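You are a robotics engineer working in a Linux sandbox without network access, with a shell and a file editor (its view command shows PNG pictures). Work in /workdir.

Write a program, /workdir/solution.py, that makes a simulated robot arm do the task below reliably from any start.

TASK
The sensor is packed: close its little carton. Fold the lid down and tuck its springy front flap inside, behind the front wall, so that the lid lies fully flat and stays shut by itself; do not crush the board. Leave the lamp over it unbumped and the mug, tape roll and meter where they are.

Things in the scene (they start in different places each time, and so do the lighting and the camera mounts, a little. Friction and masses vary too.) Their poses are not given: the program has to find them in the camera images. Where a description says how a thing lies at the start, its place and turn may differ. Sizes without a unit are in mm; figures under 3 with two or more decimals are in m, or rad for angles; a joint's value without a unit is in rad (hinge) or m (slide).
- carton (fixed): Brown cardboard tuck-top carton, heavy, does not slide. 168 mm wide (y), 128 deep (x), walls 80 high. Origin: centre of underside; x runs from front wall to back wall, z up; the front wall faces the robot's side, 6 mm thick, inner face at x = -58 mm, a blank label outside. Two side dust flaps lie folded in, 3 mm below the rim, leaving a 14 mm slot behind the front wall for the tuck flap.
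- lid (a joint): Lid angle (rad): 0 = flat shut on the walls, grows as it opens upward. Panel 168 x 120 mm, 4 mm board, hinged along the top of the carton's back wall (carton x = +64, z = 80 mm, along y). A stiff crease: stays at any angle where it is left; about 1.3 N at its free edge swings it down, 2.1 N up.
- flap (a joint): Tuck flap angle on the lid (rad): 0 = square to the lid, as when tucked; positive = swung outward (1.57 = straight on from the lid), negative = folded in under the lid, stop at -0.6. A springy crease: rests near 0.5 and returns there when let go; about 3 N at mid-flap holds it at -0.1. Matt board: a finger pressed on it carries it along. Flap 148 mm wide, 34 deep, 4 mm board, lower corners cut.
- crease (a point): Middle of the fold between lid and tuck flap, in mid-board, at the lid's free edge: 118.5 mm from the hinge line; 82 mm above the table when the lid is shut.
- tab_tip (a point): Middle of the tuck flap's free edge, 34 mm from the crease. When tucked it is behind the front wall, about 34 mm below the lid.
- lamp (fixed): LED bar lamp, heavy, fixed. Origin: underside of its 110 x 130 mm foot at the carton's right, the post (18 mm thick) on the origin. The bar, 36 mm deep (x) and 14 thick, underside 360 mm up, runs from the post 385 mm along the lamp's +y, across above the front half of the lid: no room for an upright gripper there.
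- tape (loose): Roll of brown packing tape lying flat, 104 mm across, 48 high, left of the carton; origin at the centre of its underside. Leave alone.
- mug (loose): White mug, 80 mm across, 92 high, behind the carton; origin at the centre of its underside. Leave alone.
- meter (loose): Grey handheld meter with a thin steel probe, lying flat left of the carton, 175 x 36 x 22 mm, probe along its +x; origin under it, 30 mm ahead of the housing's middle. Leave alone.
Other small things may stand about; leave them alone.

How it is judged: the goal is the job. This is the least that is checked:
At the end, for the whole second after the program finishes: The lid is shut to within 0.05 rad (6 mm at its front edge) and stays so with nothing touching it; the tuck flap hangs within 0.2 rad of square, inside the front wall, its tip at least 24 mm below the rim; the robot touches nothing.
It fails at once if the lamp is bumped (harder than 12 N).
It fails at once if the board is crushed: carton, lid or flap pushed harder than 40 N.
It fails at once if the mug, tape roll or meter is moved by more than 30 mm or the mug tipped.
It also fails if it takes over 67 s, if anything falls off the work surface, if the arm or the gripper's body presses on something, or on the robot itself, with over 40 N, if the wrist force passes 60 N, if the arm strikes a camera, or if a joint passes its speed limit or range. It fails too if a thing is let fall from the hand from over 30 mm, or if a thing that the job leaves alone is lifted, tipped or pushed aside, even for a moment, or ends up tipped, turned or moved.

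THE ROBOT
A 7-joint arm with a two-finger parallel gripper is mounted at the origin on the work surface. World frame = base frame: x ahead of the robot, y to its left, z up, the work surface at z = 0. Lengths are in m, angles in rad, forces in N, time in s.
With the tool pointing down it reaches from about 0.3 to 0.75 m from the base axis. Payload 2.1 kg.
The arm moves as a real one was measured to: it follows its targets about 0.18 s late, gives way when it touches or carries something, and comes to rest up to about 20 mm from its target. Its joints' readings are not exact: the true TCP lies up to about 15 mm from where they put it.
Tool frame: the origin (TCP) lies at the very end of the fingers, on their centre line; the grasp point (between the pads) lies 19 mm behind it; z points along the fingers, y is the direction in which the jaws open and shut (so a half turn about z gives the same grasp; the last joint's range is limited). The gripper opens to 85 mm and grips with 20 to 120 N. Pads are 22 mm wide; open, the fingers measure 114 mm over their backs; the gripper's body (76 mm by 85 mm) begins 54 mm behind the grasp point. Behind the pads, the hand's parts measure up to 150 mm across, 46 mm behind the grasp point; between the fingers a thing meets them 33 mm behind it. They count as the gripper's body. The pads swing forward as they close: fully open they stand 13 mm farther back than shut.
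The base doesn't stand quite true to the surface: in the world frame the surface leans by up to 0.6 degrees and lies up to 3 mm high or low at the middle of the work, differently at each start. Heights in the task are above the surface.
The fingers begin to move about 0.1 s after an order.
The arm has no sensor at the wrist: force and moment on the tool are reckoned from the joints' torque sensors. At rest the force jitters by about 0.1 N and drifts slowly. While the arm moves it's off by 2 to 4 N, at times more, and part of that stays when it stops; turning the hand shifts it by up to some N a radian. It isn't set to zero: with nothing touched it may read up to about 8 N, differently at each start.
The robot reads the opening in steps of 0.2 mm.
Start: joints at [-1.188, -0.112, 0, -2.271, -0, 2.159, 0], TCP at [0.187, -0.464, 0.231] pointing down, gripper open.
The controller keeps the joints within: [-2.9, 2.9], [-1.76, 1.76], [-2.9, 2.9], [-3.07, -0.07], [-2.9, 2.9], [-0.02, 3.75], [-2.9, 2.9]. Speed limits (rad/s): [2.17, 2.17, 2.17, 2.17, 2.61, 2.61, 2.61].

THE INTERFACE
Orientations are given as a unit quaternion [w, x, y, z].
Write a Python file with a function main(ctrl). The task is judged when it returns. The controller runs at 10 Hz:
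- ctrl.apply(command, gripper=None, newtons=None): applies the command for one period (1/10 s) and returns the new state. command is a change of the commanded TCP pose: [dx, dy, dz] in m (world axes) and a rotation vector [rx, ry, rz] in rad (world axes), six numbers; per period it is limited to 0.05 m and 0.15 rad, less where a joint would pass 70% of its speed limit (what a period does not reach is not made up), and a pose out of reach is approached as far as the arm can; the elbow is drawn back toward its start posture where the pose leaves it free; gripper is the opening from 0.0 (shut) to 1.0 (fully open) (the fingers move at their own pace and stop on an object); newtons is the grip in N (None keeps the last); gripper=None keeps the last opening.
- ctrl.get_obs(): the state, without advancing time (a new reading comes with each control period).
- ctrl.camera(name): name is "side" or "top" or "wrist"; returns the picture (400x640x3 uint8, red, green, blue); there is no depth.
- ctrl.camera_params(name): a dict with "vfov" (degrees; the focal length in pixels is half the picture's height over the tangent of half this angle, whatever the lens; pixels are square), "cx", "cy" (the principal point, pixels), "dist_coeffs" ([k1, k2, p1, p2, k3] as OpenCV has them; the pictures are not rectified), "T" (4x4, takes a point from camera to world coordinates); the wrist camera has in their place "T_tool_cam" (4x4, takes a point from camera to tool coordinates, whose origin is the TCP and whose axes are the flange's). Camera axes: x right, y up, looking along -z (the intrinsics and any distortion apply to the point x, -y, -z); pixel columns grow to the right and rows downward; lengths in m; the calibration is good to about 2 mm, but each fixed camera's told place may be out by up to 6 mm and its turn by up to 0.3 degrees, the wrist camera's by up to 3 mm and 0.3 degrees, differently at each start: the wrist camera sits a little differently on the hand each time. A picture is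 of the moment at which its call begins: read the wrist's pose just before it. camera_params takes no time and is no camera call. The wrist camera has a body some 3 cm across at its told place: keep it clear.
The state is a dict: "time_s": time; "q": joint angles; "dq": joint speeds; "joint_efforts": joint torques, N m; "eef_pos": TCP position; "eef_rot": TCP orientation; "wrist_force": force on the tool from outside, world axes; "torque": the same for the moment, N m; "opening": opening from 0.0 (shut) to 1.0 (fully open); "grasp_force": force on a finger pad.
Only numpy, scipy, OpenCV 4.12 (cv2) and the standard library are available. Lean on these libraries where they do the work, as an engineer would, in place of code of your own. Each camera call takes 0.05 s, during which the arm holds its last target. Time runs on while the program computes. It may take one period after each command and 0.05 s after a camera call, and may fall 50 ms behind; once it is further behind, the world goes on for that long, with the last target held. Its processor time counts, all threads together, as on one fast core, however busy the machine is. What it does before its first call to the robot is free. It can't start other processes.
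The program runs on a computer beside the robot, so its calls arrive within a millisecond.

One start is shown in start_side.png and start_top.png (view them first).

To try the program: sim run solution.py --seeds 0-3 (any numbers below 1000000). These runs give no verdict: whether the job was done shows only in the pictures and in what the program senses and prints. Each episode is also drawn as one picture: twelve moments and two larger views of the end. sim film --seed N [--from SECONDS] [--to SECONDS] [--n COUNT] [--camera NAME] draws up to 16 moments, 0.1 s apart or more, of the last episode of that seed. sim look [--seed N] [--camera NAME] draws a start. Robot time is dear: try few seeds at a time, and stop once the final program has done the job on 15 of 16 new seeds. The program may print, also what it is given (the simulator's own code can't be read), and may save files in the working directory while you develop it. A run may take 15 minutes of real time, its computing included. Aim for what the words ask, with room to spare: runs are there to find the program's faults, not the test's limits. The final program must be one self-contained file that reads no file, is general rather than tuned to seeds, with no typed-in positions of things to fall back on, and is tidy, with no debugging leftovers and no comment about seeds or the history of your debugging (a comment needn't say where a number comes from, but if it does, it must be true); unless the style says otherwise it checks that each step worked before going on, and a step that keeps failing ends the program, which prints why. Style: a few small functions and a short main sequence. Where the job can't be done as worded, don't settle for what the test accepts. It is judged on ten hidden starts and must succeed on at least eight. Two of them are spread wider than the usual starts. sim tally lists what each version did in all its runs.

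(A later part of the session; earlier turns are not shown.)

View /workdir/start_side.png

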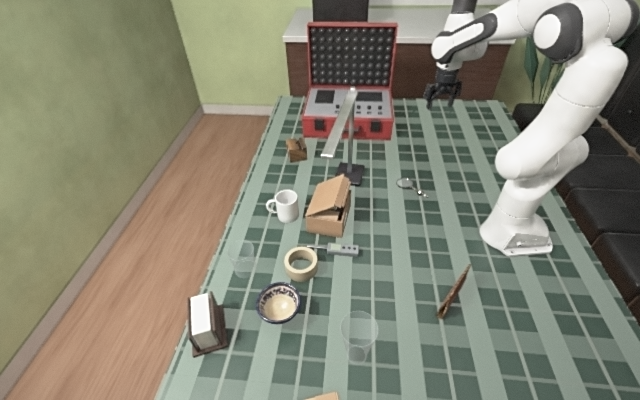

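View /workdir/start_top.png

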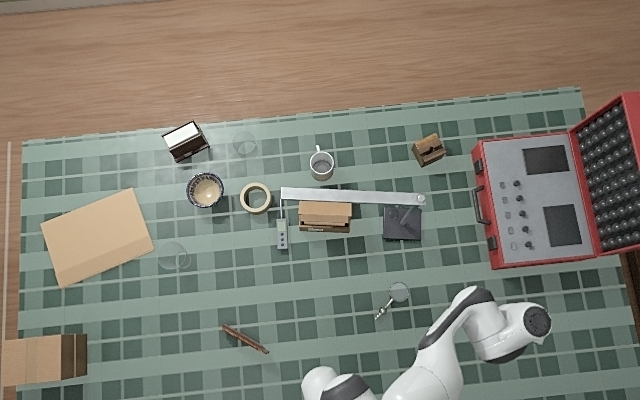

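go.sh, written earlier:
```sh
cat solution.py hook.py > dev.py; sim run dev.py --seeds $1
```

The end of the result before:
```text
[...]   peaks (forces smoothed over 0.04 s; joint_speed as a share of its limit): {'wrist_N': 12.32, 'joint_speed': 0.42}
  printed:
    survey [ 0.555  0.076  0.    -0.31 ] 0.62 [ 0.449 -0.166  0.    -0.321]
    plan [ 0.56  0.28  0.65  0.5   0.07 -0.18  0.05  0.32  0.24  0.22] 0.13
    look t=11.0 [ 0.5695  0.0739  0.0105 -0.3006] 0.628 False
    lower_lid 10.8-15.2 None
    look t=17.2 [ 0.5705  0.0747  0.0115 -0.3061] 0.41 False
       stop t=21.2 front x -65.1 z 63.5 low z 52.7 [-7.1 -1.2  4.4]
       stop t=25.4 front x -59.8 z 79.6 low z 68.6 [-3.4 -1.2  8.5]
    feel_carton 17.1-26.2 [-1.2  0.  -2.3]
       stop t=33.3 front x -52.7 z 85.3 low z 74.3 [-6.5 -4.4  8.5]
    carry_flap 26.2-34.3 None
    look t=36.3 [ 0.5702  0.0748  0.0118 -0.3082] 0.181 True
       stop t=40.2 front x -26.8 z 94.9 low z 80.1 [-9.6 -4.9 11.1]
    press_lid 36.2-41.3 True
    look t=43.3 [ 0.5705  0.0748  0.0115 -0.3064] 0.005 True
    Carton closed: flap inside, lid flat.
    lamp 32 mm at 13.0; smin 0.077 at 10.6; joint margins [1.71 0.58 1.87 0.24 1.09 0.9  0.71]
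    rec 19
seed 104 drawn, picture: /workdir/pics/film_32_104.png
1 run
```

```bash
cd /workdir; md5sum solution.py; for s in 105-108 109-112 113-116; do sh go.sh $s > out_$s.txt; grep -E "^seed.*(ran|stopp)|peaks|survey|plan|feel_c|look|Carton|Stopped|lamp|Error" out_$s.txt | sed 's/  peaks.*limit): //; s/look t=\S* \[.*\]/L/' | tr -s ' ' | tr '\n' '|' | sed 's/|seed/\n\nseed/g'; echo; echo; done
```

```text
d6a9b3c1f944b2956bf5094b2339d078  solution.py
seed 105: ran (42.95 s, 2.85 s of it while the program computed)|{'wrist_N': 13.29, 'joint_speed': 0.5}| survey [0.623 0.172 0. 0.003] 0.8 [ 0.607 -0.099 0. -0.021]| plan [ 0.55 -0.52 0.91 0.35 0.04 -0.16 -0.07 0.2 0.2 0.17] 0.12| L 0.689 False| L 0.345 False| feel_carton 16.4-25.1 [-0.4 0. -3.8]| L 0.177 True| L -0.007 True| Carton closed: flap inside, lid flat.| lamp 32 mm at 36.0; smin 0.085 at 38.3; joint margins [1.71 1.18 2.44 0.19 1.27 0.64 1.91]

seed 106: ran (42.36 s, 3.26 s of it while the program computed)|{'wrist_N': 11.7, 'joint_speed': 0.51}| survey [ 0.573 -0.145 0. -0.044] 0.71 [ 0.546 -0.426 0. -0.064]| plan [ 0.76 -0.15 0. 0.47 -0.16 -0.11 -0.14 0.2 0.21 0.19] 0.08| L 0.667 False| L 0.42 False| feel_carton 14.7-23.6 [ 0.7 0. -0.5]| L 0.167 True| L 0.005 True| Carton closed: flap inside, lid flat.| lamp 38 mm at 39.0; smin 0.095 at 9.2; joint margins [1.71 1.51 2.73 0.44 1. 0.87 0.89]

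seed 107: ran (41.38 s, 2.98 s of it while the program computed)|{'wrist_N': 13.24, 'joint_speed': 0.44}| survey [ 0.51 -0.077 0. 0.207] 0.76 [ 0.543 -0.357 0. 0.266]| plan [ 0.84 -0.15 0.1 0.55 -0.51 -0.16 -0.13 0.2 0.22 0.16] 0.23| L 0.749 False| L 0.385 False| feel_carton 15.1-23.5 [0.8 0. 5.1]| L 0.188 True| L -0.006 True| Carton closed: flap inside, lid flat.| lamp 26 mm at 29.7; smin 0.108 at 9.5; joint margins [1.71 1.36 2.56 0.24 0.99 1.07 0.78]

seed 108: ran (42.63 s, 3.03 s of it while the program computed)|{'wrist_N': 10.8, 'joint_speed': 0.62}| survey [ 0.646 -0.084 0. -0.114] 0.65 [ 0.575 -0.357 0. -0.088]| plan [ 0.84 -0.22 0.01 0.55 -0.27 -0.13 -0.15 0.2 0.22 0.27] 0.11| L 0.803 False| L 0.421 False| feel_carton 15.2-24.0 [-3.2 0. 0.1]| L 0.178 True| L -0.019 True| Carton closed: flap inside, lid flat.| lamp 17 mm at 10.7; smin 0.084 at 10.5; joint margins [1.71 1.45 2.62 0.38 0.51 0.76 0.71]|

seed 109: ran (44.58 s, 2.98 s of it while the program computed)|{'wrist_N': 17.47, 'joint_speed': 0.43}| survey [ 0.495 0.092 0. -0.144] 0.61 [ 0.439 -0.178 0. -0.12 ]| plan [ 0.57 0.35 0.63 0.42 0.21 -0.1 0.1 0.33 0.24 0.23] 0.15| L 0.649 False| L 0.415 False| feel_carton 16.9-26.0 [-0.1 0. -1. ]| L 0.175 True| L 0.0 True| Carton closed: flap inside, lid flat.| lamp 30 mm at 12.5; smin 0.086 at 11.9; joint margins [1.71 0.56 1.81 0.25 1.23 1. 0.85]

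seed 110: ran (41.66 s, 3.76 s of it while the program computed)|{'wrist_N': 16.06, 'joint_speed': 0.5}| survey [ 0.593 0.011 0. -0.033] 0.8 [ 0.553 -0.245 0. 0.031]| plan [ 0.84 -0.33 0.1 0.55 -0.48 -0.11 -0.14 0.2 0.2 0.23] 0.23| L 0.567 False| L 0.392 False| feel_carton 14.8-23.5 [-0.7 -0. -0.5]| L 0.177 True| L -0.015 True| Carton closed: flap inside, lid flat.| lamp 25 mm at 29.8; smin 0.096 at 9.8; joint margins [1.71 1.34 2.67 0.27 0.62 0.88 0.88]

seed 111: ran (42.2 s, 3.7 s of it while the program computed)|{'wrist_N': 14.48, 'joint_speed': 0.51}| survey [ 0.572 -0.011 0. 0.122] 0.55 [ 0.582 -0.289 0. 0.176]| plan [ 0.85 -0.17 0. 0.55 -0.32 -0.18 -0.15 0.2 0.18 0.29] 0.12| L 0.467 False| L 0.398 False| feel_carton 15.0-24.0 [ 0.5 -0. -1.1]| L 0.198 True| L -0.008 True| Carton closed: flap inside, lid flat.| lamp 29 mm at 30.5; smin 0.093 at 6.9; joint margins [1.71 1.27 2.46 0.21 0.71 0.93 0.65]

seed 112: ran (43.84 s, 2.94 s of it while the program computed)|{'wrist_N': 16.52, 'joint_speed': 0.41}| survey [ 0.517 0.001 0. -0.399] 0.69 [ 0.378 -0.231 0. -0.437]| plan [ 0.61 0.35 0.67 0.44 0.16 -0.1 0.08 0.29 0.24 0.19] 0.13| L 0.675 False| L 0.41 False| feel_carton 15.9-25.2 [ 0.9 0. -2.7]| L 0.174 True| L -0.014 True| Carton closed: flap inside, lid flat.| lamp 27 mm at 5.2; smin 0.071 at 11.2; joint margins [1.71 0.77 1.73 0.23 1.24 0.96 0.7 ]|

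seed 113: ran (40.97 s, 2.87 s of it while the program computed)|{'wrist_N': 15.57, 'joint_speed': 0.39}| survey [0.483 0.019 0. 0.075] 0.86 [ 0.487 -0.242 0. 0.053]| plan [ 0.68 -0.41 0.28 0.43 -0.4 -0.1 -0.14 0.2 0.2 0.21] 0.17| L 0.736 False| L 0.366 False| feel_carton 14.2-23.1 [3.8 0. 2. ]| L 0.177 True| L -0.009 True| Carton closed: flap inside, lid flat.| lamp 33 mm at 37.6; smin 0.097 at 33.4; joint margins [1.71 1.25 2.72 0.15 1.06 1.05 1.08]

seed 114: ran (40.67 s, 2.27 s of it while the program computed)|{'wrist_N': 14.08, 'joint_speed': 0.44}| survey [ 0.538 -0.159 0. 0.187] 0.63 [ 0.561 -0.435 0. 0.175]| plan [ 0.8 0. 0. 0.55 -0.16 -0.18 -0.11 0.2 0.2 0.18] 0.07| L 0.575 False| L 0.403 False| feel_carton 13.9-22.6 [-0.1 -0. 2.7]| L 0.187 True| L 0.006 True| Carton closed: flap inside, lid flat.| lamp 30 mm at 29.1; smin 0.112 at 8.7; joint margins [1.71 1.43 2.53 0.36 1.04 1. 0.61]

seed 115: ran (41.69 s, 2.89 s of it while the program computed)|{'wrist_N': 12.2, 'joint_speed': 0.55}| survey [0.585 0.102 0. 0.266] 0.72 [ 0.628 -0.172 0. 0.26 ]| plan [ 0.8 -0.23 0.01 0.5 -0.23 -0.18 -0.13 0.2 0.18 0.23] 0.09| L 0.681 False| L 0.378 False| feel_carton 15.0-23.7 [-0.3 -0. 4.2]| L 0.183 True| L 0.006 True| Carton closed: flap inside, lid flat.| lamp 32 mm at 38.6; smin 0.094 at 24.8; joint margins [1.71 1.23 2.6 0.19 0.75 0.88 0.8 ]

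seed 116: ran (41.51 s, 3.91 s of it while the program computed)|{'wrist_N': 15.8, 'joint_speed': 0.32}| survey [ 0.464 -0.046 0. 0.377] 0.58 [ 0.539 -0.307 0. 0.386]| plan [ 0.74 -0.17 0. 0.55 -0.32 -0.15 -0.05 0.2 0.21 0.22] 0.14| L 0.494 False| L 0.374 False| feel_carton 14.8-23.5 [4.6 0. 5. ]| L 0.193 True| L -0.005 True| Carton closed: flap inside, lid flat.| lamp 26 mm at 29.6; smin 0.102 at 9.4; joint margins [1.71 1.19 2.54 0.13 1.38 1.16 0.83]|
```

```bash
cd /workdir; python3 - <<'E'
import pickle,numpy as np,cv2
A=[];B=[]
for n in range(16,32):
    R=pickle.load(open(f'd/r{n}.pkl','rb'))
    im=R['looks'][-1][0][0][::-1,::-1];A.append(cv2.resize(np.uint8(255*(im/255)**.7),None,fx=.7,fy=.7,interpolation=3))
    a,b=[cv2.GaussianBlur(x,(0,0),1).astype(float) for x in (R['top'][0],R['end'][0][0])]
    b*=np.median(a/(b+1));B.append(np.uint8(np.clip(abs(a-b)*3+a*.25,0,255))[90:370,100:548])
g=lambda T:np.vstack([np.hstack(T[i:i+4]) for i in range(0,16,4)])[...,::-1]
cv2.imwrite('m.png',g(A));cv2.imwrite('w.png',g(B))
E
sim run solution.py --seeds 117; md5sum solution.py; sim tally
```

View /workdir/m.png

View /workdir/w.png

```bash
cd /workdir; cat solution.py
```

```text
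seed 117: ran (40.85 s, 3.65 s of it while the program computed)
  peaks (forces smoothed over 0.04 s; joint_speed as a share of its limit): {'wrist_N': 14.9, 'joint_speed': 0.37}
  printed:
    Carton closed: flap inside, lid flat.
seed 117 drawn, picture: /workdir/pics/film_45_117.png
1 run
d6a9b3c1f944b2956bf5094b2339d078  solution.py
version 1, probe.py: 10 runs, on seeds 0-9; peak wrist force 0 N, highest fall 0 mm, largest shift of a thing to be left alone 0 mm
version 2, exp1.py: 1 runs, on seeds 2; peak wrist force 12 N, highest fall 0 mm, largest shift of a thing to be left alone 0 mm
version 3, exp2.py: 1 runs, on seeds 3; peak wrist force 1 N, highest fall 0 mm, largest shift of a thing to be left alone 0 mm
version 4, dev.py: 1 runs, on seeds 2; peak wrist force 17 N, highest fall 0 mm, largest shift of a thing to be left alone 0 mm
version 5, dev.py: 4 runs, on seeds 0-1,5-6; peak wrist force 16 N, highest fall 0 mm, largest shift of a thing to be left alone 0 mm
version 6, dev.py: 4 runs, on seeds 0,5,7-8; peak wrist force 16 N, highest fall 0 mm, largest shift of a thing to be left alone 0 mm
version 7, devA.py: 1 runs, on seeds 3; peak wrist force 12 N, highest fall 0 mm, largest shift of a thing to be left alone 0 mm
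version 8, devB.py: 1 runs, on seeds 4; peak wrist force 18 N, highest fall 0 mm, largest shift of a thing to be left alone 0 mm
version 9, devA2.py: 1 runs, on seeds 3; peak wrist force 14 N, highest fall 0 mm, largest shift of a thing to be left alone 0 mm
version 10, dev.py: 4 runs, on seeds 101-104; peak wrist force 0 N, highest fall 0 mm, largest shift of a thing to be left alone 0 mm
version 11, dev.py: 16 runs, on seeds 101-116; peak wrist force 18 N, highest fall 0 mm, largest shift of a thing to be left alone 0 mm
version 12, solution.py as it stands: 1 runs, on seeds 117; peak wrist force 15 N, highest fall 0 mm, largest shift of a thing to be left alone 0 mm
```

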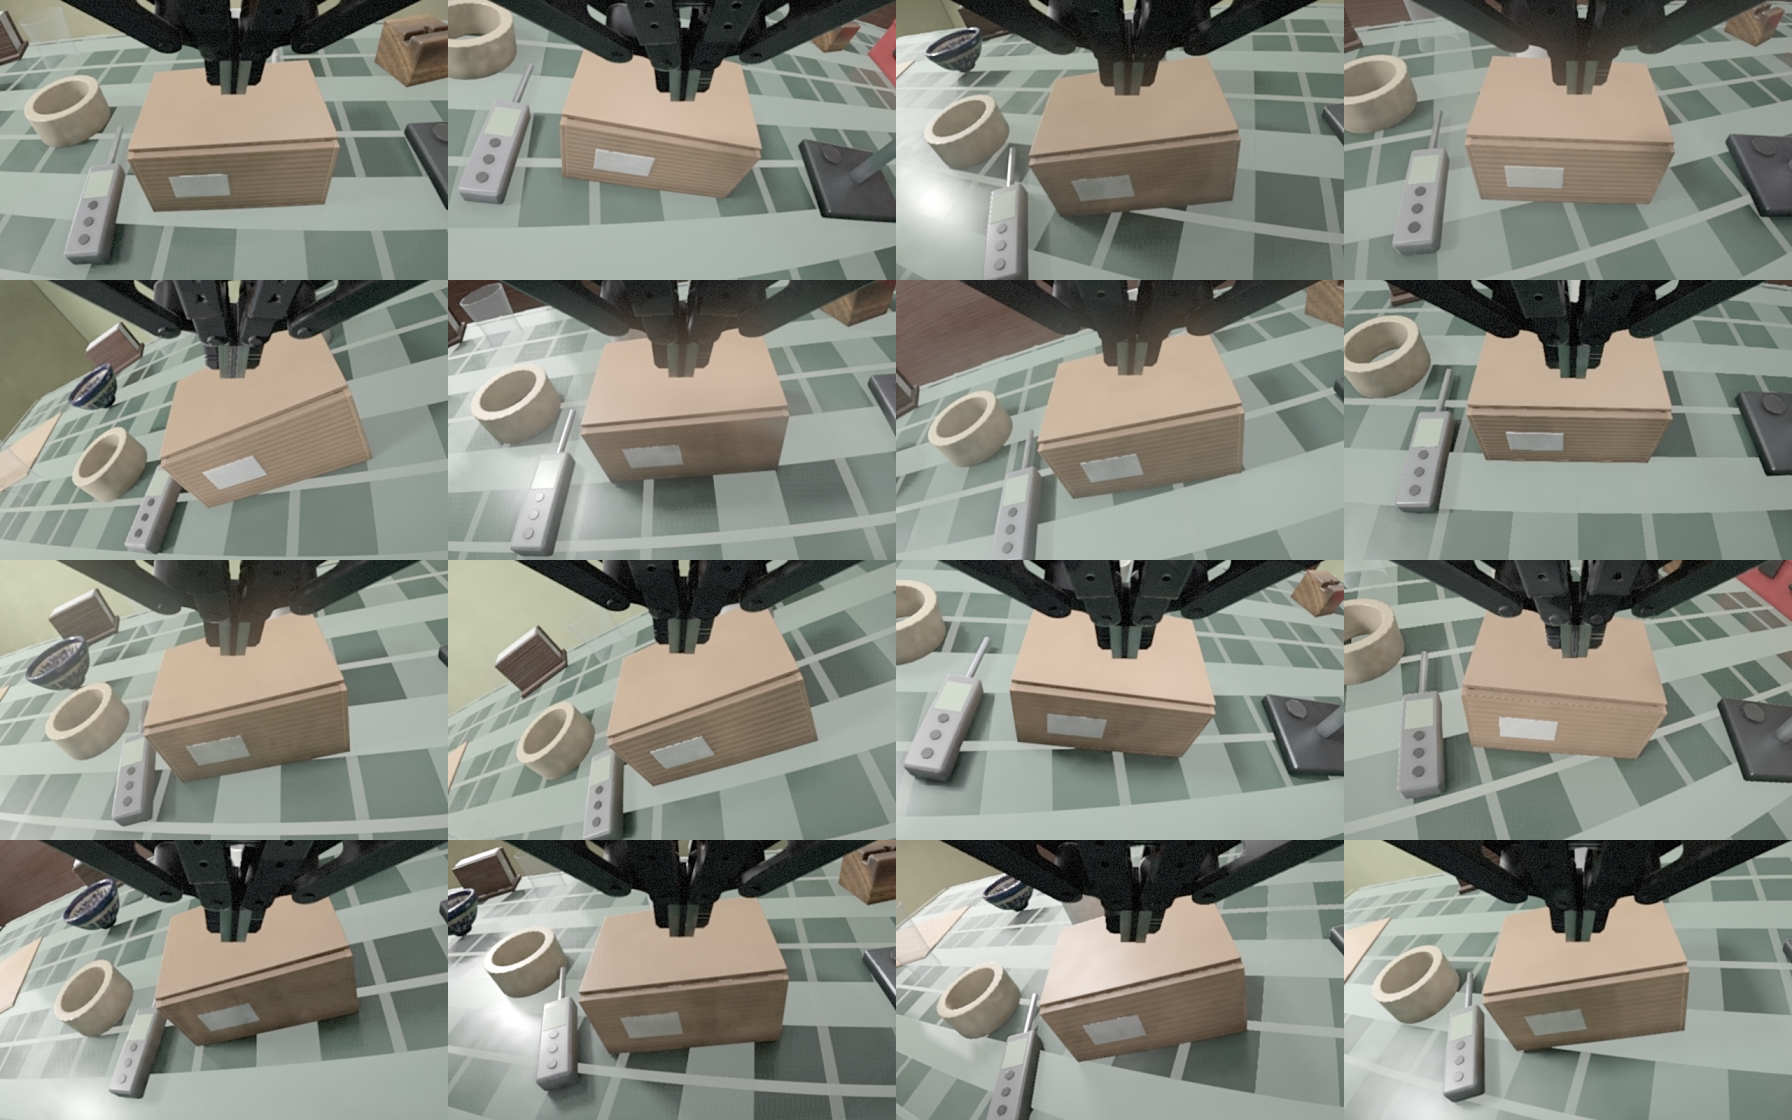

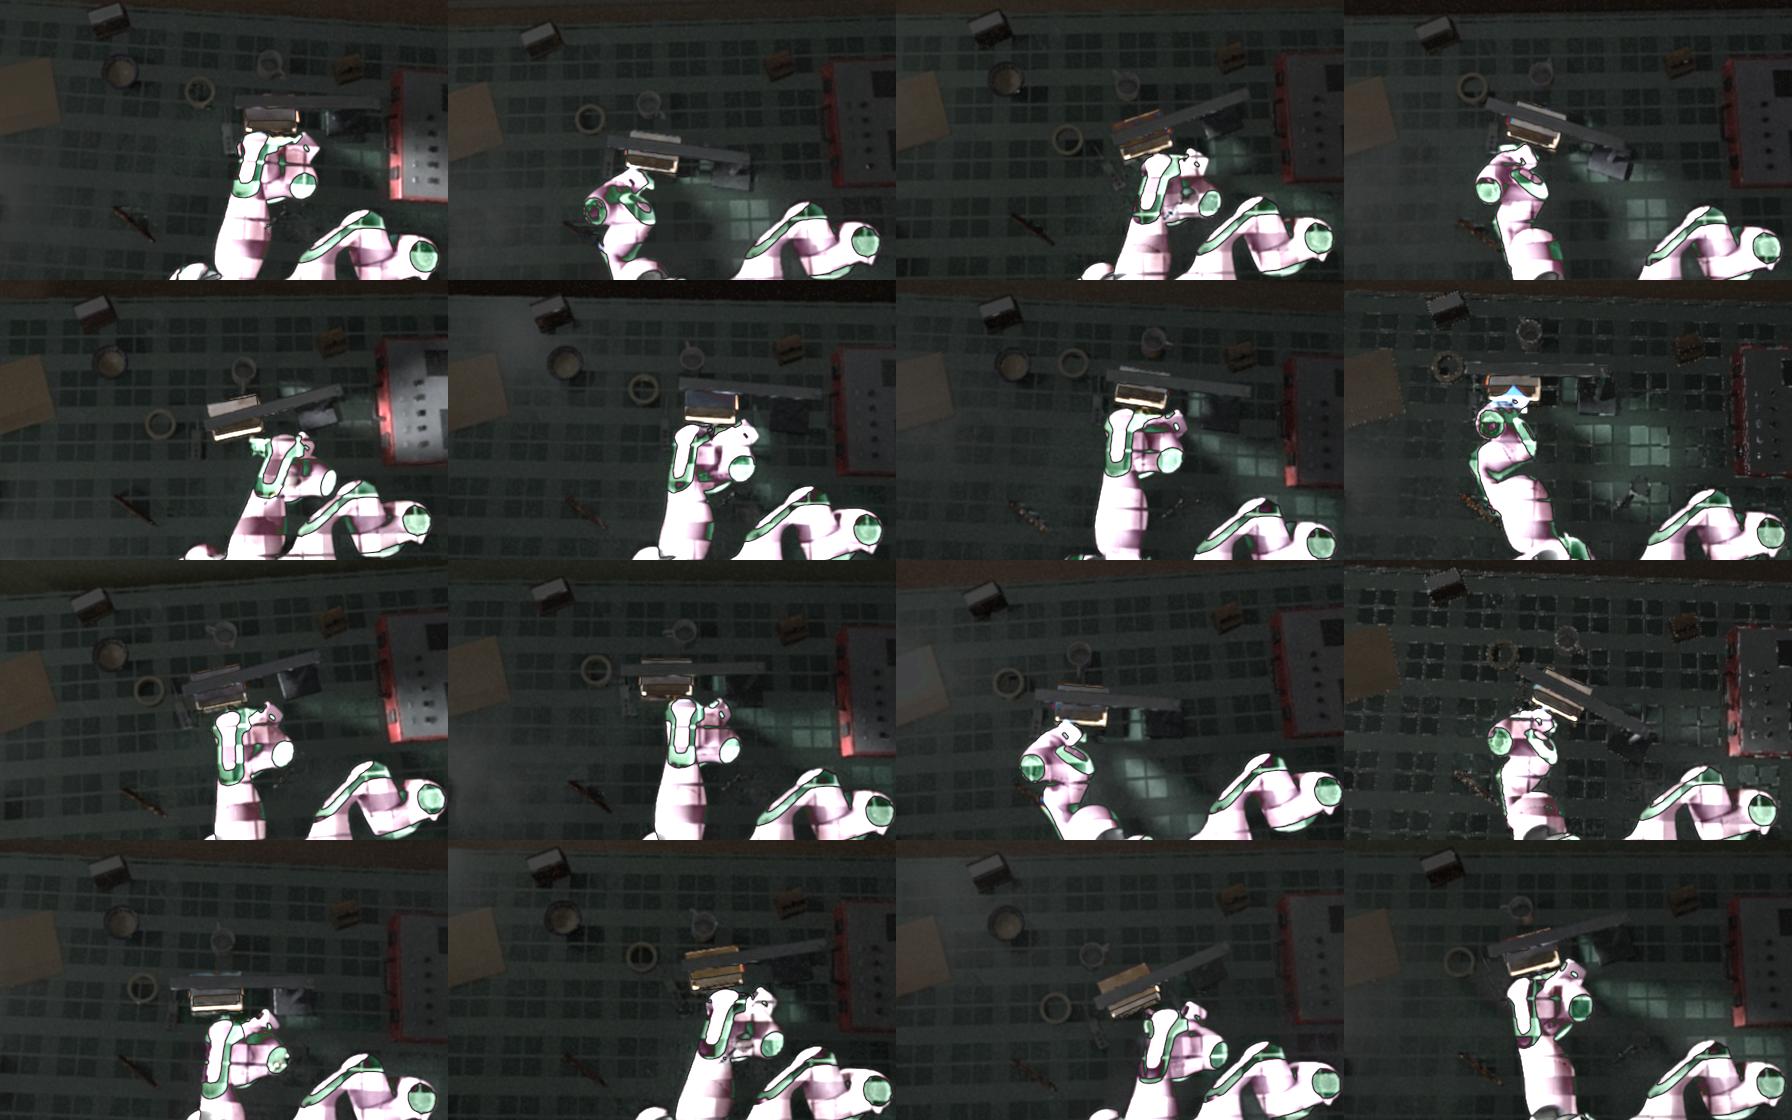

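```text
"""Close a tuck-top carton with the tip of the shut gripper.

Find the carton and the lamp, choose hand tilts that suit both, lower the lid part way,
feel for the front wall, fold the flap in and carry it down into the slot, press the lid flat.
"""
import itertools

import cv2
import numpy as np
from scipy.optimize import differential_evolution, minimize
from scipy.spatial.transform import Rotation as Rot

cv2.setNumThreads(1)
X, Y, Z = np.eye(3)


class Failed(Exception):
    """A step did not work; the message says why."""


# ---------------------------------------------------------------- shapes

def box(*ranges):
    return np.array(list(itertools.product(*ranges)), float)


BODY = box((-.064, .064), (-.084, .084), (0, .08))
LID = box((-.12, 0), (-.084, .084), (0, .004))              # from the hinge
FLAP = box((-.002, .002), (-.074, .074), (-.028, 0))        # from the crease, above the cut corners
BAR = box((-.018, .018), (-.012, .385), (.36, .374))
POST = box((-.009, .009), (-.009, .009), (0, .36))
FOOT = box((-.055, .055), (-.065, .065), (0, .012))
HAND = np.array([(-.012, side * y, z) for side in (-1, 1)   # shut hand's outline, tool frame
                 for y, z in ((.014, .005), (.042, -.022), (.075, -.075))])
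HINGE, CREASE = np.array([.064, 0, .08]), np.array([-.1185, 0, .002])
PAD = .011                          # half the fingertip's width
FLAP_REST, FLAP_FOLDED = .5, -.27   # folded: its tip comes down in the middle of the slot
LID_READY = .4                      # the flap hangs free, a little above the rim
LID_AT_RIM = .25                    # below this the flap's tip is lower than the rim
LID_TUCKED = .2                     # about as far as the fingertip can carry the flap
LID_SHUT = .035


def turn(axis, angle):
    return cv2.Rodrigues(axis * angle)[0]


def on_lid(points, lid):
    return HINGE + np.asarray(points) @ turn(Y, lid).T


def on_flap(points, lid, flap):
    return on_lid(CREASE + np.asarray(points) @ turn(Y, flap).T, lid)


def place(points, pose):
    """Points of a thing that stands at pose (x, y, z, yaw), in the world."""
    return np.asarray(points) @ turn(Z, pose[3]).T + pose[:3]


def carton_parts(pose, lid, flap=FLAP_REST):
    return place(np.vstack([BODY, on_lid(LID, lid), on_flap(FLAP, lid, flap)]), pose)


def lamp_parts(pose):
    return place(np.vstack([BAR, POST, FOOT]), pose)


# ---------------------------------------------------------------- seeing

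def tool_pose(state):
    return np.array(state["eef_pos"]), Rot.from_quat(np.roll(state["eef_rot"], -1))


class View:
    """A rectified picture: its brightness, and votes per pixel (+1 for, -1 against) on 'board' and 'grey'."""

    def __init__(self, ctrl, name):
        lens = ctrl.camera_params(name)
        pos, rot = tool_pose(ctrl.get_obs())
        picture = ctrl.camera(name)
        focal = len(picture) / 2 / np.tan(np.radians(lens["vfov"]) / 2)
        self.K = np.array([[focal, 0, lens["cx"]], [0, focal, lens["cy"]], [0, 0, 1]])
        picture = cv2.undistort(picture, self.K, np.asarray(lens["dist_coeffs"]))
        r, g, b = cv2.split(cv2.GaussianBlur(picture.astype(np.float32), (0, 0), .7))
        red, yellow = (r - g) / (r + g + b + 15), (g - b) / (r + g + b + 15)
        self.light = np.log(r + g + b + 15)
        self.board = np.clip((red - .007) / .025, -1, 1)
        self.board[(red > 0) & ((yellow < .015) | (red > 2.5 * yellow))] = -.25
        self.grey = np.clip(2 - np.hypot(red, yellow / 2) / .018, -1, 1)
        if name == "wrist":
            tool = np.block([[rot.as_matrix(), pos[:, None]], [0, 0, 0, 1]])
            self.T = tool @ lens["T_tool_cam"]
            hand = self.project(rot.apply(HAND) + pos)
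            cv2.fillConvexPoly(self.board, cv2.convexHull(np.int32(hand)), 0)
        else:
            self.T = np.asarray(lens["T"])

    def project(self, points):
        rays = (points - self.T[:3, 3]) @ self.T[:3, :3] * [1, -1, -1] @ self.K.T
        return rays[:, :2] / np.maximum(rays[:, 2:], .01)

    def at_height(self, pixel, z):
        ray = self.T[:3, :3] @ (np.linalg.solve(self.K, [*pixel, 1]) * [1, -1, -1])
        return self.T[:3, 3] + ray * (z - self.T[2, 3]) / ray[2]

    def votes_under(self, corners, colour):
        """The votes inside the silhouette of some boxes (eight corners each)."""
        votes, pixels = getattr(self, colour), self.project(corners)
        size = np.array(votes.shape[::-1])
        lo = np.clip(pixels.min(0) - 2, 0, size - 1).astype(int)
        hi = np.clip(pixels.max(0) + 3, lo + 1, size).astype(int)
        mask = np.zeros((hi - lo)[::-1], np.uint8)
        for part in np.int32((pixels - lo) * 16).reshape(-1, 8, 2):
            cv2.fillConvexPoly(mask, cv2.convexHull(part), 255, cv2.LINE_AA, 4)
        return votes[lo[1]:hi[1], lo[0]:hi[0]] * mask / 255


def fit_silhouette(what, views, colour, shape, guesses, steps):
    """The parameters for which shape(parameters) best covers the pixels of that colour."""
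    def cost(p):
        return -sum(float(v.votes_under(shape(p), colour).sum()) for v in views)

    def descend(p):
        simplex = np.vstack([p, p + np.diag(steps)])
        return minimize(cost, p, method="Nelder-Mead",
                        options=dict(initial_simplex=simplex, xatol=1e-3, fatol=3)).x

    if not len(guesses):
        raise Failed(f"cannot see the {what}")
    best = descend(min(map(descend, sorted(np.array(guesses), key=cost)[:3]), key=cost))
    covered = sum(float(abs(v.votes_under(shape(best), colour)).sum()) for v in views)
    if -cost(best) <= .4 * covered:
        raise Failed(f"nothing in the pictures matches the {what}")
    return best


def survey(ctrl):
    """The carton's pose, its lid angle and the lamp's pose, from the fixed cameras."""
    views = top, _ = View(ctrl, "top"), View(ctrl, "side")
    _, _, stats, centres = cv2.connectedComponentsWithStats(np.uint8(top.board > .9))
    spots = [top.at_height(c, .09) for c in centres[1:][stats[1:, cv2.CC_STAT_AREA] > 150]]
    guesses = [(x + dx, y, yaw, .6) for x, y, _ in spots if .3 < np.hypot(x, y) < .85 and abs(y) < x
               for dx in (0, .025) for yaw in (-.5, 0, .5)]
    found = fit_silhouette("carton", views, "board", lambda p: carton_parts(np.insert(p[:3], 2, 0), p[3]),
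                           guesses, [.02, .02, .2, .2])
    carton = np.insert(found[:3], 2, 0)
    guesses = [(*place([x, y, 0], carton)[:2], carton[3] + yaw) for x in np.arange(-.09, .04, .02)
               for y in (-.33, -.28, -.23, -.18) for yaw in (-.12, 0, .12)]
    lamp = fit_silhouette("lamp", views, "grey", lambda p: lamp_parts(np.insert(p, 2, 0)),
                          guesses, [.02, .02, .1])
    return carton, found[3], np.insert(lamp, 2, 0)


def flap_inside(view, carton):
    """Whether the rim's inner edge shows. A flap left outside hides it and makes an edge lower down."""
    z, y = np.meshgrid(np.arange(.054, .09, .0005), np.linspace(-.055, .055, 200), indexing="ij")
    wall = np.stack([np.full_like(z, WALL_SPOT[0]), y, z], -1).reshape(-1, 3)
    pixels = np.float32(view.project(place(wall, carton))).reshape(*z.shape, 2)
    light = cv2.blur(cv2.remap(view.light, pixels, None, cv2.INTER_LINEAR), (15, 1))
    edges, height = abs(np.median(light[3:] - light[:-3], 1)), z[1:-2, 0]
    return edges[height > .082].max() > max(.25 * edges[height < .081].max(), .015)


def look(ctrl, carton, lid, flap=FLAP_REST):
    """With the wrist camera: the carton's pose, its lid angle, and whether the flap is in the slot."""
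    view = View(ctrl, "wrist")
    guesses = [(*carton, lid + change) for change in (-.08, 0, .08)]
    found = fit_silhouette("carton", [view], "board", lambda p: carton_parts(p[:4], p[4], flap),
                           guesses, [.005, .005, .005, .03, .06])
    if np.linalg.norm(found[:3] - carton[:3]) > .04:
        raise Failed("the wrist camera does not find the carton where it was")
    return found[:4], found[4], found[4] < LID_AT_RIM and flap_inside(view, found[:4])


# ---------------------------------------------------------------- planning

# The arm's links (a, d, sine of the twist), and balls (link, x, y, z, radius) around forearm and hand.
LINKS = [(0, .333, 0), (0, 0, -1), (0, .316, 1), (.0825, 0, 1), (-.0825, .384, -1), (0, 0, 1), (.088, 0, 1)]
TOOL_LENGTH = .281
BALLS = np.array([(4, 0, .08, 0, .055), (4, 0, .07, -.1, .045), (4, 0, 0, -.22, .06), (5, 0, 0, 0, .055),
                  (5, .088, .04, 0, .05), (6, 0, 0, 0, .052), (6, 0, 0, .04, .048), (6, 0, 0, .08, .048),
                  (6, .05, .05, .085, .033), (6, 0, 0, .13, .046), (6, 0, 0, .17, .046), (6, 0, .04, .2, .03),
                  (6, 0, -.04, .2, .03), (6, 0, 0, .26, .025), (6, -.072, 0, .138, .02)])
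JOINT_MIN = np.array([-2.9, -1.76, -2.9, -3.07, -2.9, -.02, -2.9])
JOINT_MAX = np.array([2.9, 1.76, 2.9, -.07, 2.9, 3.75, 2.9])
JOINT_AMPLE = np.array([.4, .3, .4, .15, .4, .3, .4])
POSTURE_PULL = np.array([0, .106, .032, .63, .073, .01, 0])   # the controller's, fitted to logged motions
PRESS_SPOT = np.array([-.108, 0, .004])                  # on top of the lid, near its free edge
FLAP_SPOT = np.array([-.002, 0, -.018])                  # on the flap's outer face
WALL_SPOT = np.array([-.064, 0, .062])                   # on the front wall's outer face
RIM_SPOT = np.array([-.06, 0, .082])                     # the slanted fingertip then rests on the rim
LOOKOUT = np.array([-.085, 0, .155])


def link_frames(q):
    """The frames of all links, for many joint vectors at once."""
    frames, frame = [], np.eye(4)
    for (a, d, s), angle in zip(LINKS, q.T):
        c = 1 - abs(s)
        joint = np.tile(np.eye(4), (len(q), 1, 1))
        joint[:, 0, 0] = joint[:, 1, 1] = np.cos(angle)
        joint[:, 1, 0], joint[:, 0, 1] = np.sin(angle), -np.sin(angle)
        frame = frame @ np.array([[1, 0, 0, a], [0, c, -s, -d * s], [0, s, c, d * c], [0, 0, 0, 1]]) @ joint
        frames.append(frame)
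    return np.stack(frames, 1)


def spare_room(q, frames, lamp):
    """The room to the lamp, to the arm's own column and to the joint limits, as shares of what is ample."""
    own = frames[:, BALLS[:, 0].astype(int)]
    balls = np.einsum("nbij,bj->nbi", own[..., :3, :3], BALLS[:, 1:4]) + own[..., :3, 3]

    def gap(points, lo, hi):
        return (np.linalg.norm(points - np.clip(points, lo, hi), axis=2) - BALLS[:, 4]).min(1)

    at_lamp = (balls - lamp[:3]) @ turn(Z, lamp[3])
    return [np.minimum(gap(at_lamp, BAR[0], BAR[-1]) / .035, gap(at_lamp, POST[0], POST[-1]) / .045),
            (gap(balls, 0, .333 * Z) - .08) / .05,
            (np.minimum(q - JOINT_MIN, JOINT_MAX - q) / JOINT_AMPLE).min(1)]


def rehearse(q_start, route, lamp):
    """Follow many routes of legs (pose, steps, seconds) as the controller would.

    Returns the least room [leg, kind, route]; the fourth kind is room to a singular posture.
    """
    q = np.tile(q_start, (len(route[0][0][0]), 1))
    frames, least = link_frames(q), np.ones((len(route), 4, len(q)))
    for leg, ((goal, goal_rot), steps, seconds) in enumerate(route):
        for left in range(steps, 0, -1):
            axes, origins = frames[..., :3, 2], frames[..., :3, 3]
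            tcp = origins[:, 6] + TOOL_LENGTH * axes[:, 6]
            Jt = np.concatenate([np.cross(axes, tcp[:, None] - origins), axes], 2)
            JJt = Jt.transpose(0, 2, 1) @ Jt + 1e-4 * np.eye(6)
            to_go = np.c_[goal - tcp, (goal_rot * Rot.from_matrix(frames[:, 6, :3, :3]).inv()).as_rotvec()]
            pull = POSTURE_PULL * (q_start - q) * min(10 * seconds / steps, 8)
            twist = to_go / left - np.einsum("nj,njk->nk", pull, Jt)
            q = q + pull + (Jt @ np.linalg.solve(JJt, twist[..., None]))[..., 0]
            frames = link_frames(q)
            agility = np.sqrt(np.linalg.eigvalsh(JJt)[:, 0])
            least[leg] = np.minimum(least[leg], spare_room(q, frames, lamp) + [agility / .09])
    return least


class Stance:
    """How the hand is held to the carton: pitched back, leaning sideways and spun about its own axis."""

    def __init__(self, pitch, lean, spin=0.):
        angles = np.stack(np.broadcast_arrays(np.pi - lean, pitch, spin), -1)
        self.rot = Rot.from_euler("XYZ", angles)
        self.shift = np.multiply.outer(.05 * lean, Y)       # work nearer the side the hand leans to
        self.front = self.rot.apply(PAD * X)                # the fingertip's edge that faces the carton

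    def pose(self, carton, point, edge=0):
        """The TCP pose that puts the fingertip's front (+1) or back (-1) edge on a point of the carton."""
        return place(point + self.shift - edge * self.front, carton), Rot.from_rotvec(carton[3] * Z) * self.rot


def lid_hover(lid):
    """Points for the fingertip before and above the lid's free edge."""
    above = on_lid(PRESS_SPOT, lid)
    above[2] = on_lid(CREASE, lid)[2] + .016
    return above - .06 * X + .01 * Z, above


def plan(state, carton, lid, lamp):
    """The way in, and the stances for lowering, tucking and pressing, that leave the most room."""
    start, start_rot = tool_pose(state)
    bounds = [(.25, .85), (-.8, .8), (0, 1.2),          # lowering: pitch, lean, spin
              (.28, .55), (-.6, .6),                    # tucking: pitch, lean
              (-.2, -.1), (-.15, .22), (.2, .46),       # the gate: a point before the carton to arrive at
              (.17, .24),                               # the height to sink to from the gate
              (0, .3)]                                  # pressing: added pitch

    def unpack(p):
        lowering, tucking, pressing = Stance(*p[:3]), Stance(*p[3:5]), Stance(p[3] + p[9], p[4])
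        rise = start + np.multiply.outer(np.maximum(p[7] - start[2], 0), Z), start_rot
        way_in = [rise, lowering.pose(carton, p[[5, 6, 7]].T), lowering.pose(carton, p[[5, 6, 8]].T)]
        return way_in, lowering, tucking, pressing

    def room(p):
        (rise, gate, sink), lowering, tucking, pressing = unpack(p)
        route = [(rise, 2, 1), (gate, 12, 3.5), (sink, 4, 1.5),
                 (lowering.pose(carton, lid_hover(lid)[0], -1), 4, 1.5),
                 (lowering.pose(carton, lid_hover(lid)[1], -1), 3, 1.5),
                 (lowering.pose(carton, on_lid(PRESS_SPOT, LID_READY), -1), 3, 2),
                 (tucking.pose(carton, LOOKOUT), 6, 2.5),
                 (tucking.pose(carton, WALL_SPOT - .02 * X, 1), 6, 5),
                 (tucking.pose(carton, on_flap(FLAP_SPOT, LID_READY, FLAP_FOLDED), 1), 6, 8),
                 (tucking.pose(carton, LOOKOUT), 3, 2),
                 (pressing.pose(carton, lid_hover(LID_TUCKED)[1], -1), 3, 1.5),
                 (pressing.pose(carton, on_lid(PRESS_SPOT, -.04), -1), 3, 3)]
        return rehearse(np.array(state["q"]), route, lamp)

    def cost(p):
        """Lack of room, the lamp's above all; then a liking for little lean, little spin and a low gate."""
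        shortfall = np.einsum("lkr,k->r", (1 - room(p)) ** 2, [3, 1, 1, .5])
        return shortfall + .5 * p[4] ** 2 + .1 * p[1] ** 2 + .03 * p[2] + .3 * p[7]

    best = differential_evolution(cost, bounds, strategy="randtobest1bin", popsize=12, maxiter=35,
                                  mutation=(.4, .8), recombination=.9, tol=0, seed=0, polish=False,
                                  vectorized=True, updating="deferred").x
    if room(best[:, None])[:, :3].min() < .15:
        raise Failed("no safe way to the carton past the lamp")
    return unpack(best)


# ---------------------------------------------------------------- moving

class Arm:
    """Moves the shut hand along straight lines, feeding back what friction makes it fall short."""
    LATE = np.array([1, .62, .23])      # shares of the last three steps that the arm has yet to make
    GAIN_I = np.repeat([.2, .04], 3)
    GAIN_P = np.repeat([.3, 0], 3)
    MAX_FORCE = 25

    def __init__(self, ctrl):
        self.ctrl, self.state = ctrl, ctrl.get_obs()
        self.pos, self.rot = tool_pose(self.state)
        self.recent, self.error = np.zeros((3, 6)), np.zeros(6)
        self.tare()

    def tare(self):
        self.zero = np.array(self.state["wrist_force"])

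    def force(self):
        return self.state["wrist_force"] - self.zero

    def offset(self, pos, rot):
        """From the present target to a pose."""
        return np.r_[pos - self.pos, (rot * self.rot.inv()).as_rotvec()]

    def step(self, change):
        error = -self.offset(*tool_pose(self.state)) - self.LATE @ self.recent
        command = change + self.GAIN_I * error + self.GAIN_P * (error - self.error)
        self.state, self.error = self.ctrl.apply(command, gripper=0., newtons=40), error
        self.pos, self.rot = self.pos + change[:3], Rot.from_rotvec(change[3:]) * self.rot
        self.recent = np.vstack([change, self.recent[:2]])

    def give_way(self):
        """Take the present position for the target, and so stop pushing."""
        change = np.r_[self.offset(*tool_pose(self.state))[:3], 0, 0, 0]
        self.state = self.ctrl.apply(change - self.GAIN_P * self.error)
        self.pos = self.pos + change[:3]
        self.recent[:] = self.error[:3] = 0

    def blocked(self, direction, newtons):
        """Whether the hand is both pushed back and held back."""
        return -self.force() @ direction > newtons and self.error[:3] @ direction > .001

    def pause(self, periods):
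        self.move((self.pos, self.rot), .01, periods)

    def move(self, pose, speed=.08, settle=0, until=None):
        """Go to a pose. until = (direction, newtons) stops at that resistance; returns whether it did."""
        way = self.offset(*pose)
        seconds = max(np.linalg.norm(way[:3]) / speed, np.linalg.norm(way[3:]) / .6, .1)
        eased = speed > .04
        done = np.linspace(0, 1, int(np.ceil(10 * seconds)) + 1 + 4 * eased)
        if eased:
            done = (1 - np.cos(np.pi * done)) / 2
        for share in np.r_[np.diff(done), np.zeros(settle)]:
            self.step(share * way)
            if until and self.blocked(*until):
                self.give_way()
                return True
            if np.linalg.norm(self.force()) > self.MAX_FORCE:
                self.give_way()
                raise Failed("the hand ran into something")
        return False


# ---------------------------------------------------------------- the job

def lower_lid(arm, stance, carton, lid):
    """Draw the lid down by its top until the flap hangs a little above the rim."""
    arm.move(stance.pose(carton, lid_hover(lid)[1], -1), settle=2)
    for angle in np.linspace(lid, LID_READY, 4):
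        arm.move(stance.pose(carton, on_lid(PRESS_SPOT, angle), -1), .04)
    arm.pause(3)
    arm.move(stance.pose(carton, lid_hover(LID_READY)[1], -1))


def inspect(arm, stance, carton, lid, flap=FLAP_REST):
    """Stand back from the carton and look at it."""
    arm.move(stance.pose(carton, LOOKOUT), settle=5)
    return look(arm.ctrl, carton, lid, flap)


def feel(arm, stance, carton, spot, direction, what):
    """Touch a spot of the carton; returns its pose, moved along that direction to agree with the touch."""
    way = turn(Z, carton[3]) @ direction
    arm.move(stance.pose(carton, spot - .011 * direction, 1), settle=3)
    arm.tare()
    if not arm.move(stance.pose(carton, spot + .018 * direction, 1), .012, 3, until=(way, 6)):
        raise Failed(f"the fingertip does not meet the {what}")
    return carton + np.r_[way * ((arm.pos - stance.pose(carton, spot, 1)[0]) @ way), 0]


def feel_carton(arm, stance, carton):
    """The carton's pose as the fingertip finds it: depth from the front wall, height from its rim."""
    arm.move(stance.pose(carton, WALL_SPOT + [-.025, 0, .05], 1))
    carton = feel(arm, stance, carton, WALL_SPOT, X, "front wall")
    arm.move(stance.pose(carton, WALL_SPOT - .01 * X, 1))
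    arm.move(stance.pose(carton, RIM_SPOT + [-.014, 0, .011], 1))
    carton = feel(arm, stance, carton, RIM_SPOT, -Z, "rim")
    arm.move(stance.pose(carton, RIM_SPOT + [-.022, 0, .008], 1))
    return carton


def carry_flap(arm, stance, carton, lid, fold):
    """Fold the flap in with the fingertip and carry it down until the fingertip meets the rim."""
    def touch(lid, flap, clear=0.):
        return stance.pose(carton, on_flap(FLAP_SPOT - clear * X, lid, flap), 1)

    arm.move(stance.pose(carton, on_flap(FLAP_SPOT, lid, FLAP_REST) + [-.025, 0, .01], 1))
    arm.move(touch(lid, FLAP_REST, .005), .05, settle=2)
    arm.tare()
    top = max(lid, LID_AT_RIM + .1)     # after a miss, the flap is first carried back up over the rim
    for angle, flap in (lid, FLAP_REST), (lid, .15), (top, 0), (top, fold):
        arm.move(touch(angle, flap), .015)
    arm.pause(4)
    for angle in np.linspace(top, .11, 5)[1:]:
        if arm.move(touch(angle, fold), .012, until=(-Z, 7)):
            break
    arm.move((arm.pos + turn(Z, carton[3]) @ [-.018, 0, .003], arm.rot), .03, settle=3)


def press_lid(arm, stance, carton, lid):
    """Press the lid down; returns whether it was felt to bear on the walls."""
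    arm.move(stance.pose(carton, lid_hover(lid)[1], -1), settle=2)
    arm.tare()
    seated = (arm.move(stance.pose(carton, on_lid(PRESS_SPOT, .06), -1), .03, until=(-Z, 9))
              or arm.move(stance.pose(carton, on_lid(PRESS_SPOT, -.13), -1), .012, 5, until=(-Z, 9)))
    arm.pause(3)
    arm.move((arm.pos + .015 * Z, arm.rot), .05)
    return seated


def make_ready(arm, lowering, tucking, carton, lid):
    """Bring the lid to where the flap can be tucked; returns the carton's pose and the lid angle."""
    for _ in range(2):
        arm.move(lowering.pose(carton, lid_hover(lid)[0], -1), .12, settle=5)
        carton, lid, _ = look(arm.ctrl, carton, lid)
        if lid > LID_READY + .04:
            lower_lid(arm, lowering, carton, lid)
        carton, lid, _ = inspect(arm, tucking, carton, min(lid, LID_READY))
        if lid < LID_READY + .13:
            return carton, lid
    raise Failed("the lid does not come down")


def tuck(arm, stance, seen, felt, lid):
    """Tuck the flap until it is seen in the slot; returns the lid angle."""
    for fold in FLAP_FOLDED, FLAP_FOLDED - .08, FLAP_FOLDED + .1:
        carry_flap(arm, stance, felt, lid, fold)
        _, lid, tucked = inspect(arm, stance, seen, LID_TUCKED, 0)
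        if tucked:
            return lid
    raise Failed("the flap does not go into the slot")


def shut(arm, pressing, looking, seen, felt, lid):
    """Press the lid until it is felt to seat and seen to stay flat."""
    for _ in range(3):
        seated = press_lid(arm, pressing, felt, lid)
        _, lid, tucked = inspect(arm, looking, seen, LID_SHUT, 0)
        if not tucked:
            raise Failed("the flap is not inside after pressing the lid")
        if seated and lid < LID_SHUT:
            return
    raise Failed("the lid does not stay flat")


def main(ctrl):
    try:
        carton, lid, lamp = survey(ctrl)
        way_in, lowering, tucking, pressing = plan(ctrl.get_obs(), carton, lid, lamp)
        arm = Arm(ctrl)
        for pose in way_in:
            arm.move(pose, .2)
        seen, lid = make_ready(arm, lowering, tucking, carton, lid)
        felt = feel_carton(arm, tucking, seen)
        lid = tuck(arm, tucking, seen, felt, lid)
        shut(arm, pressing, tucking, seen, felt, lid)
        print("Carton closed: flap inside, lid flat.")
    except Failed as why:
        print(f"Stopped: {why}.")
```

View /workdir/pics/film_45_117.png

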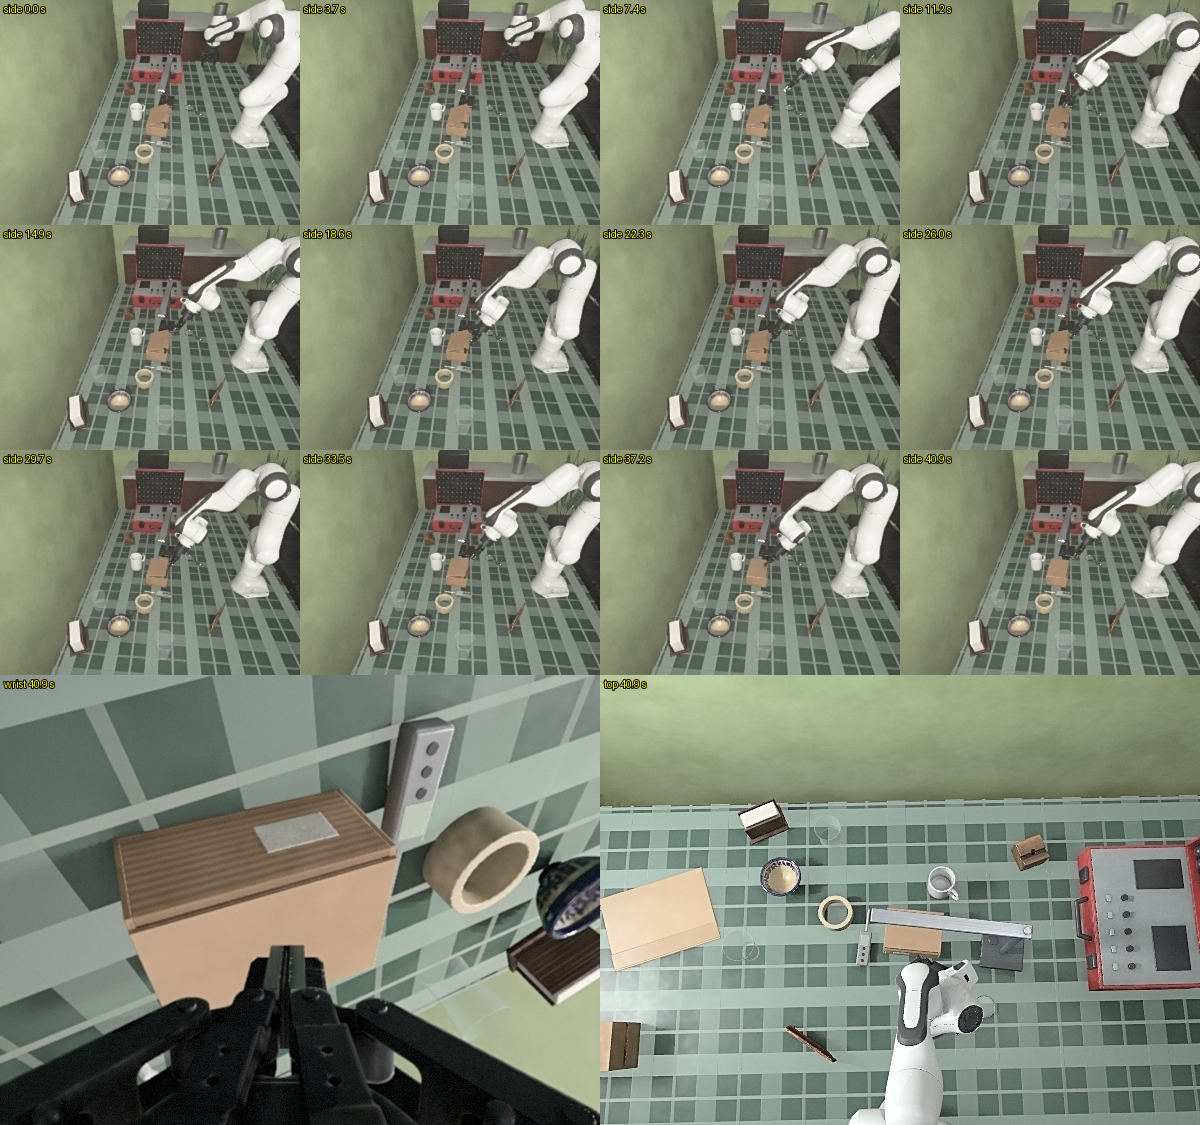

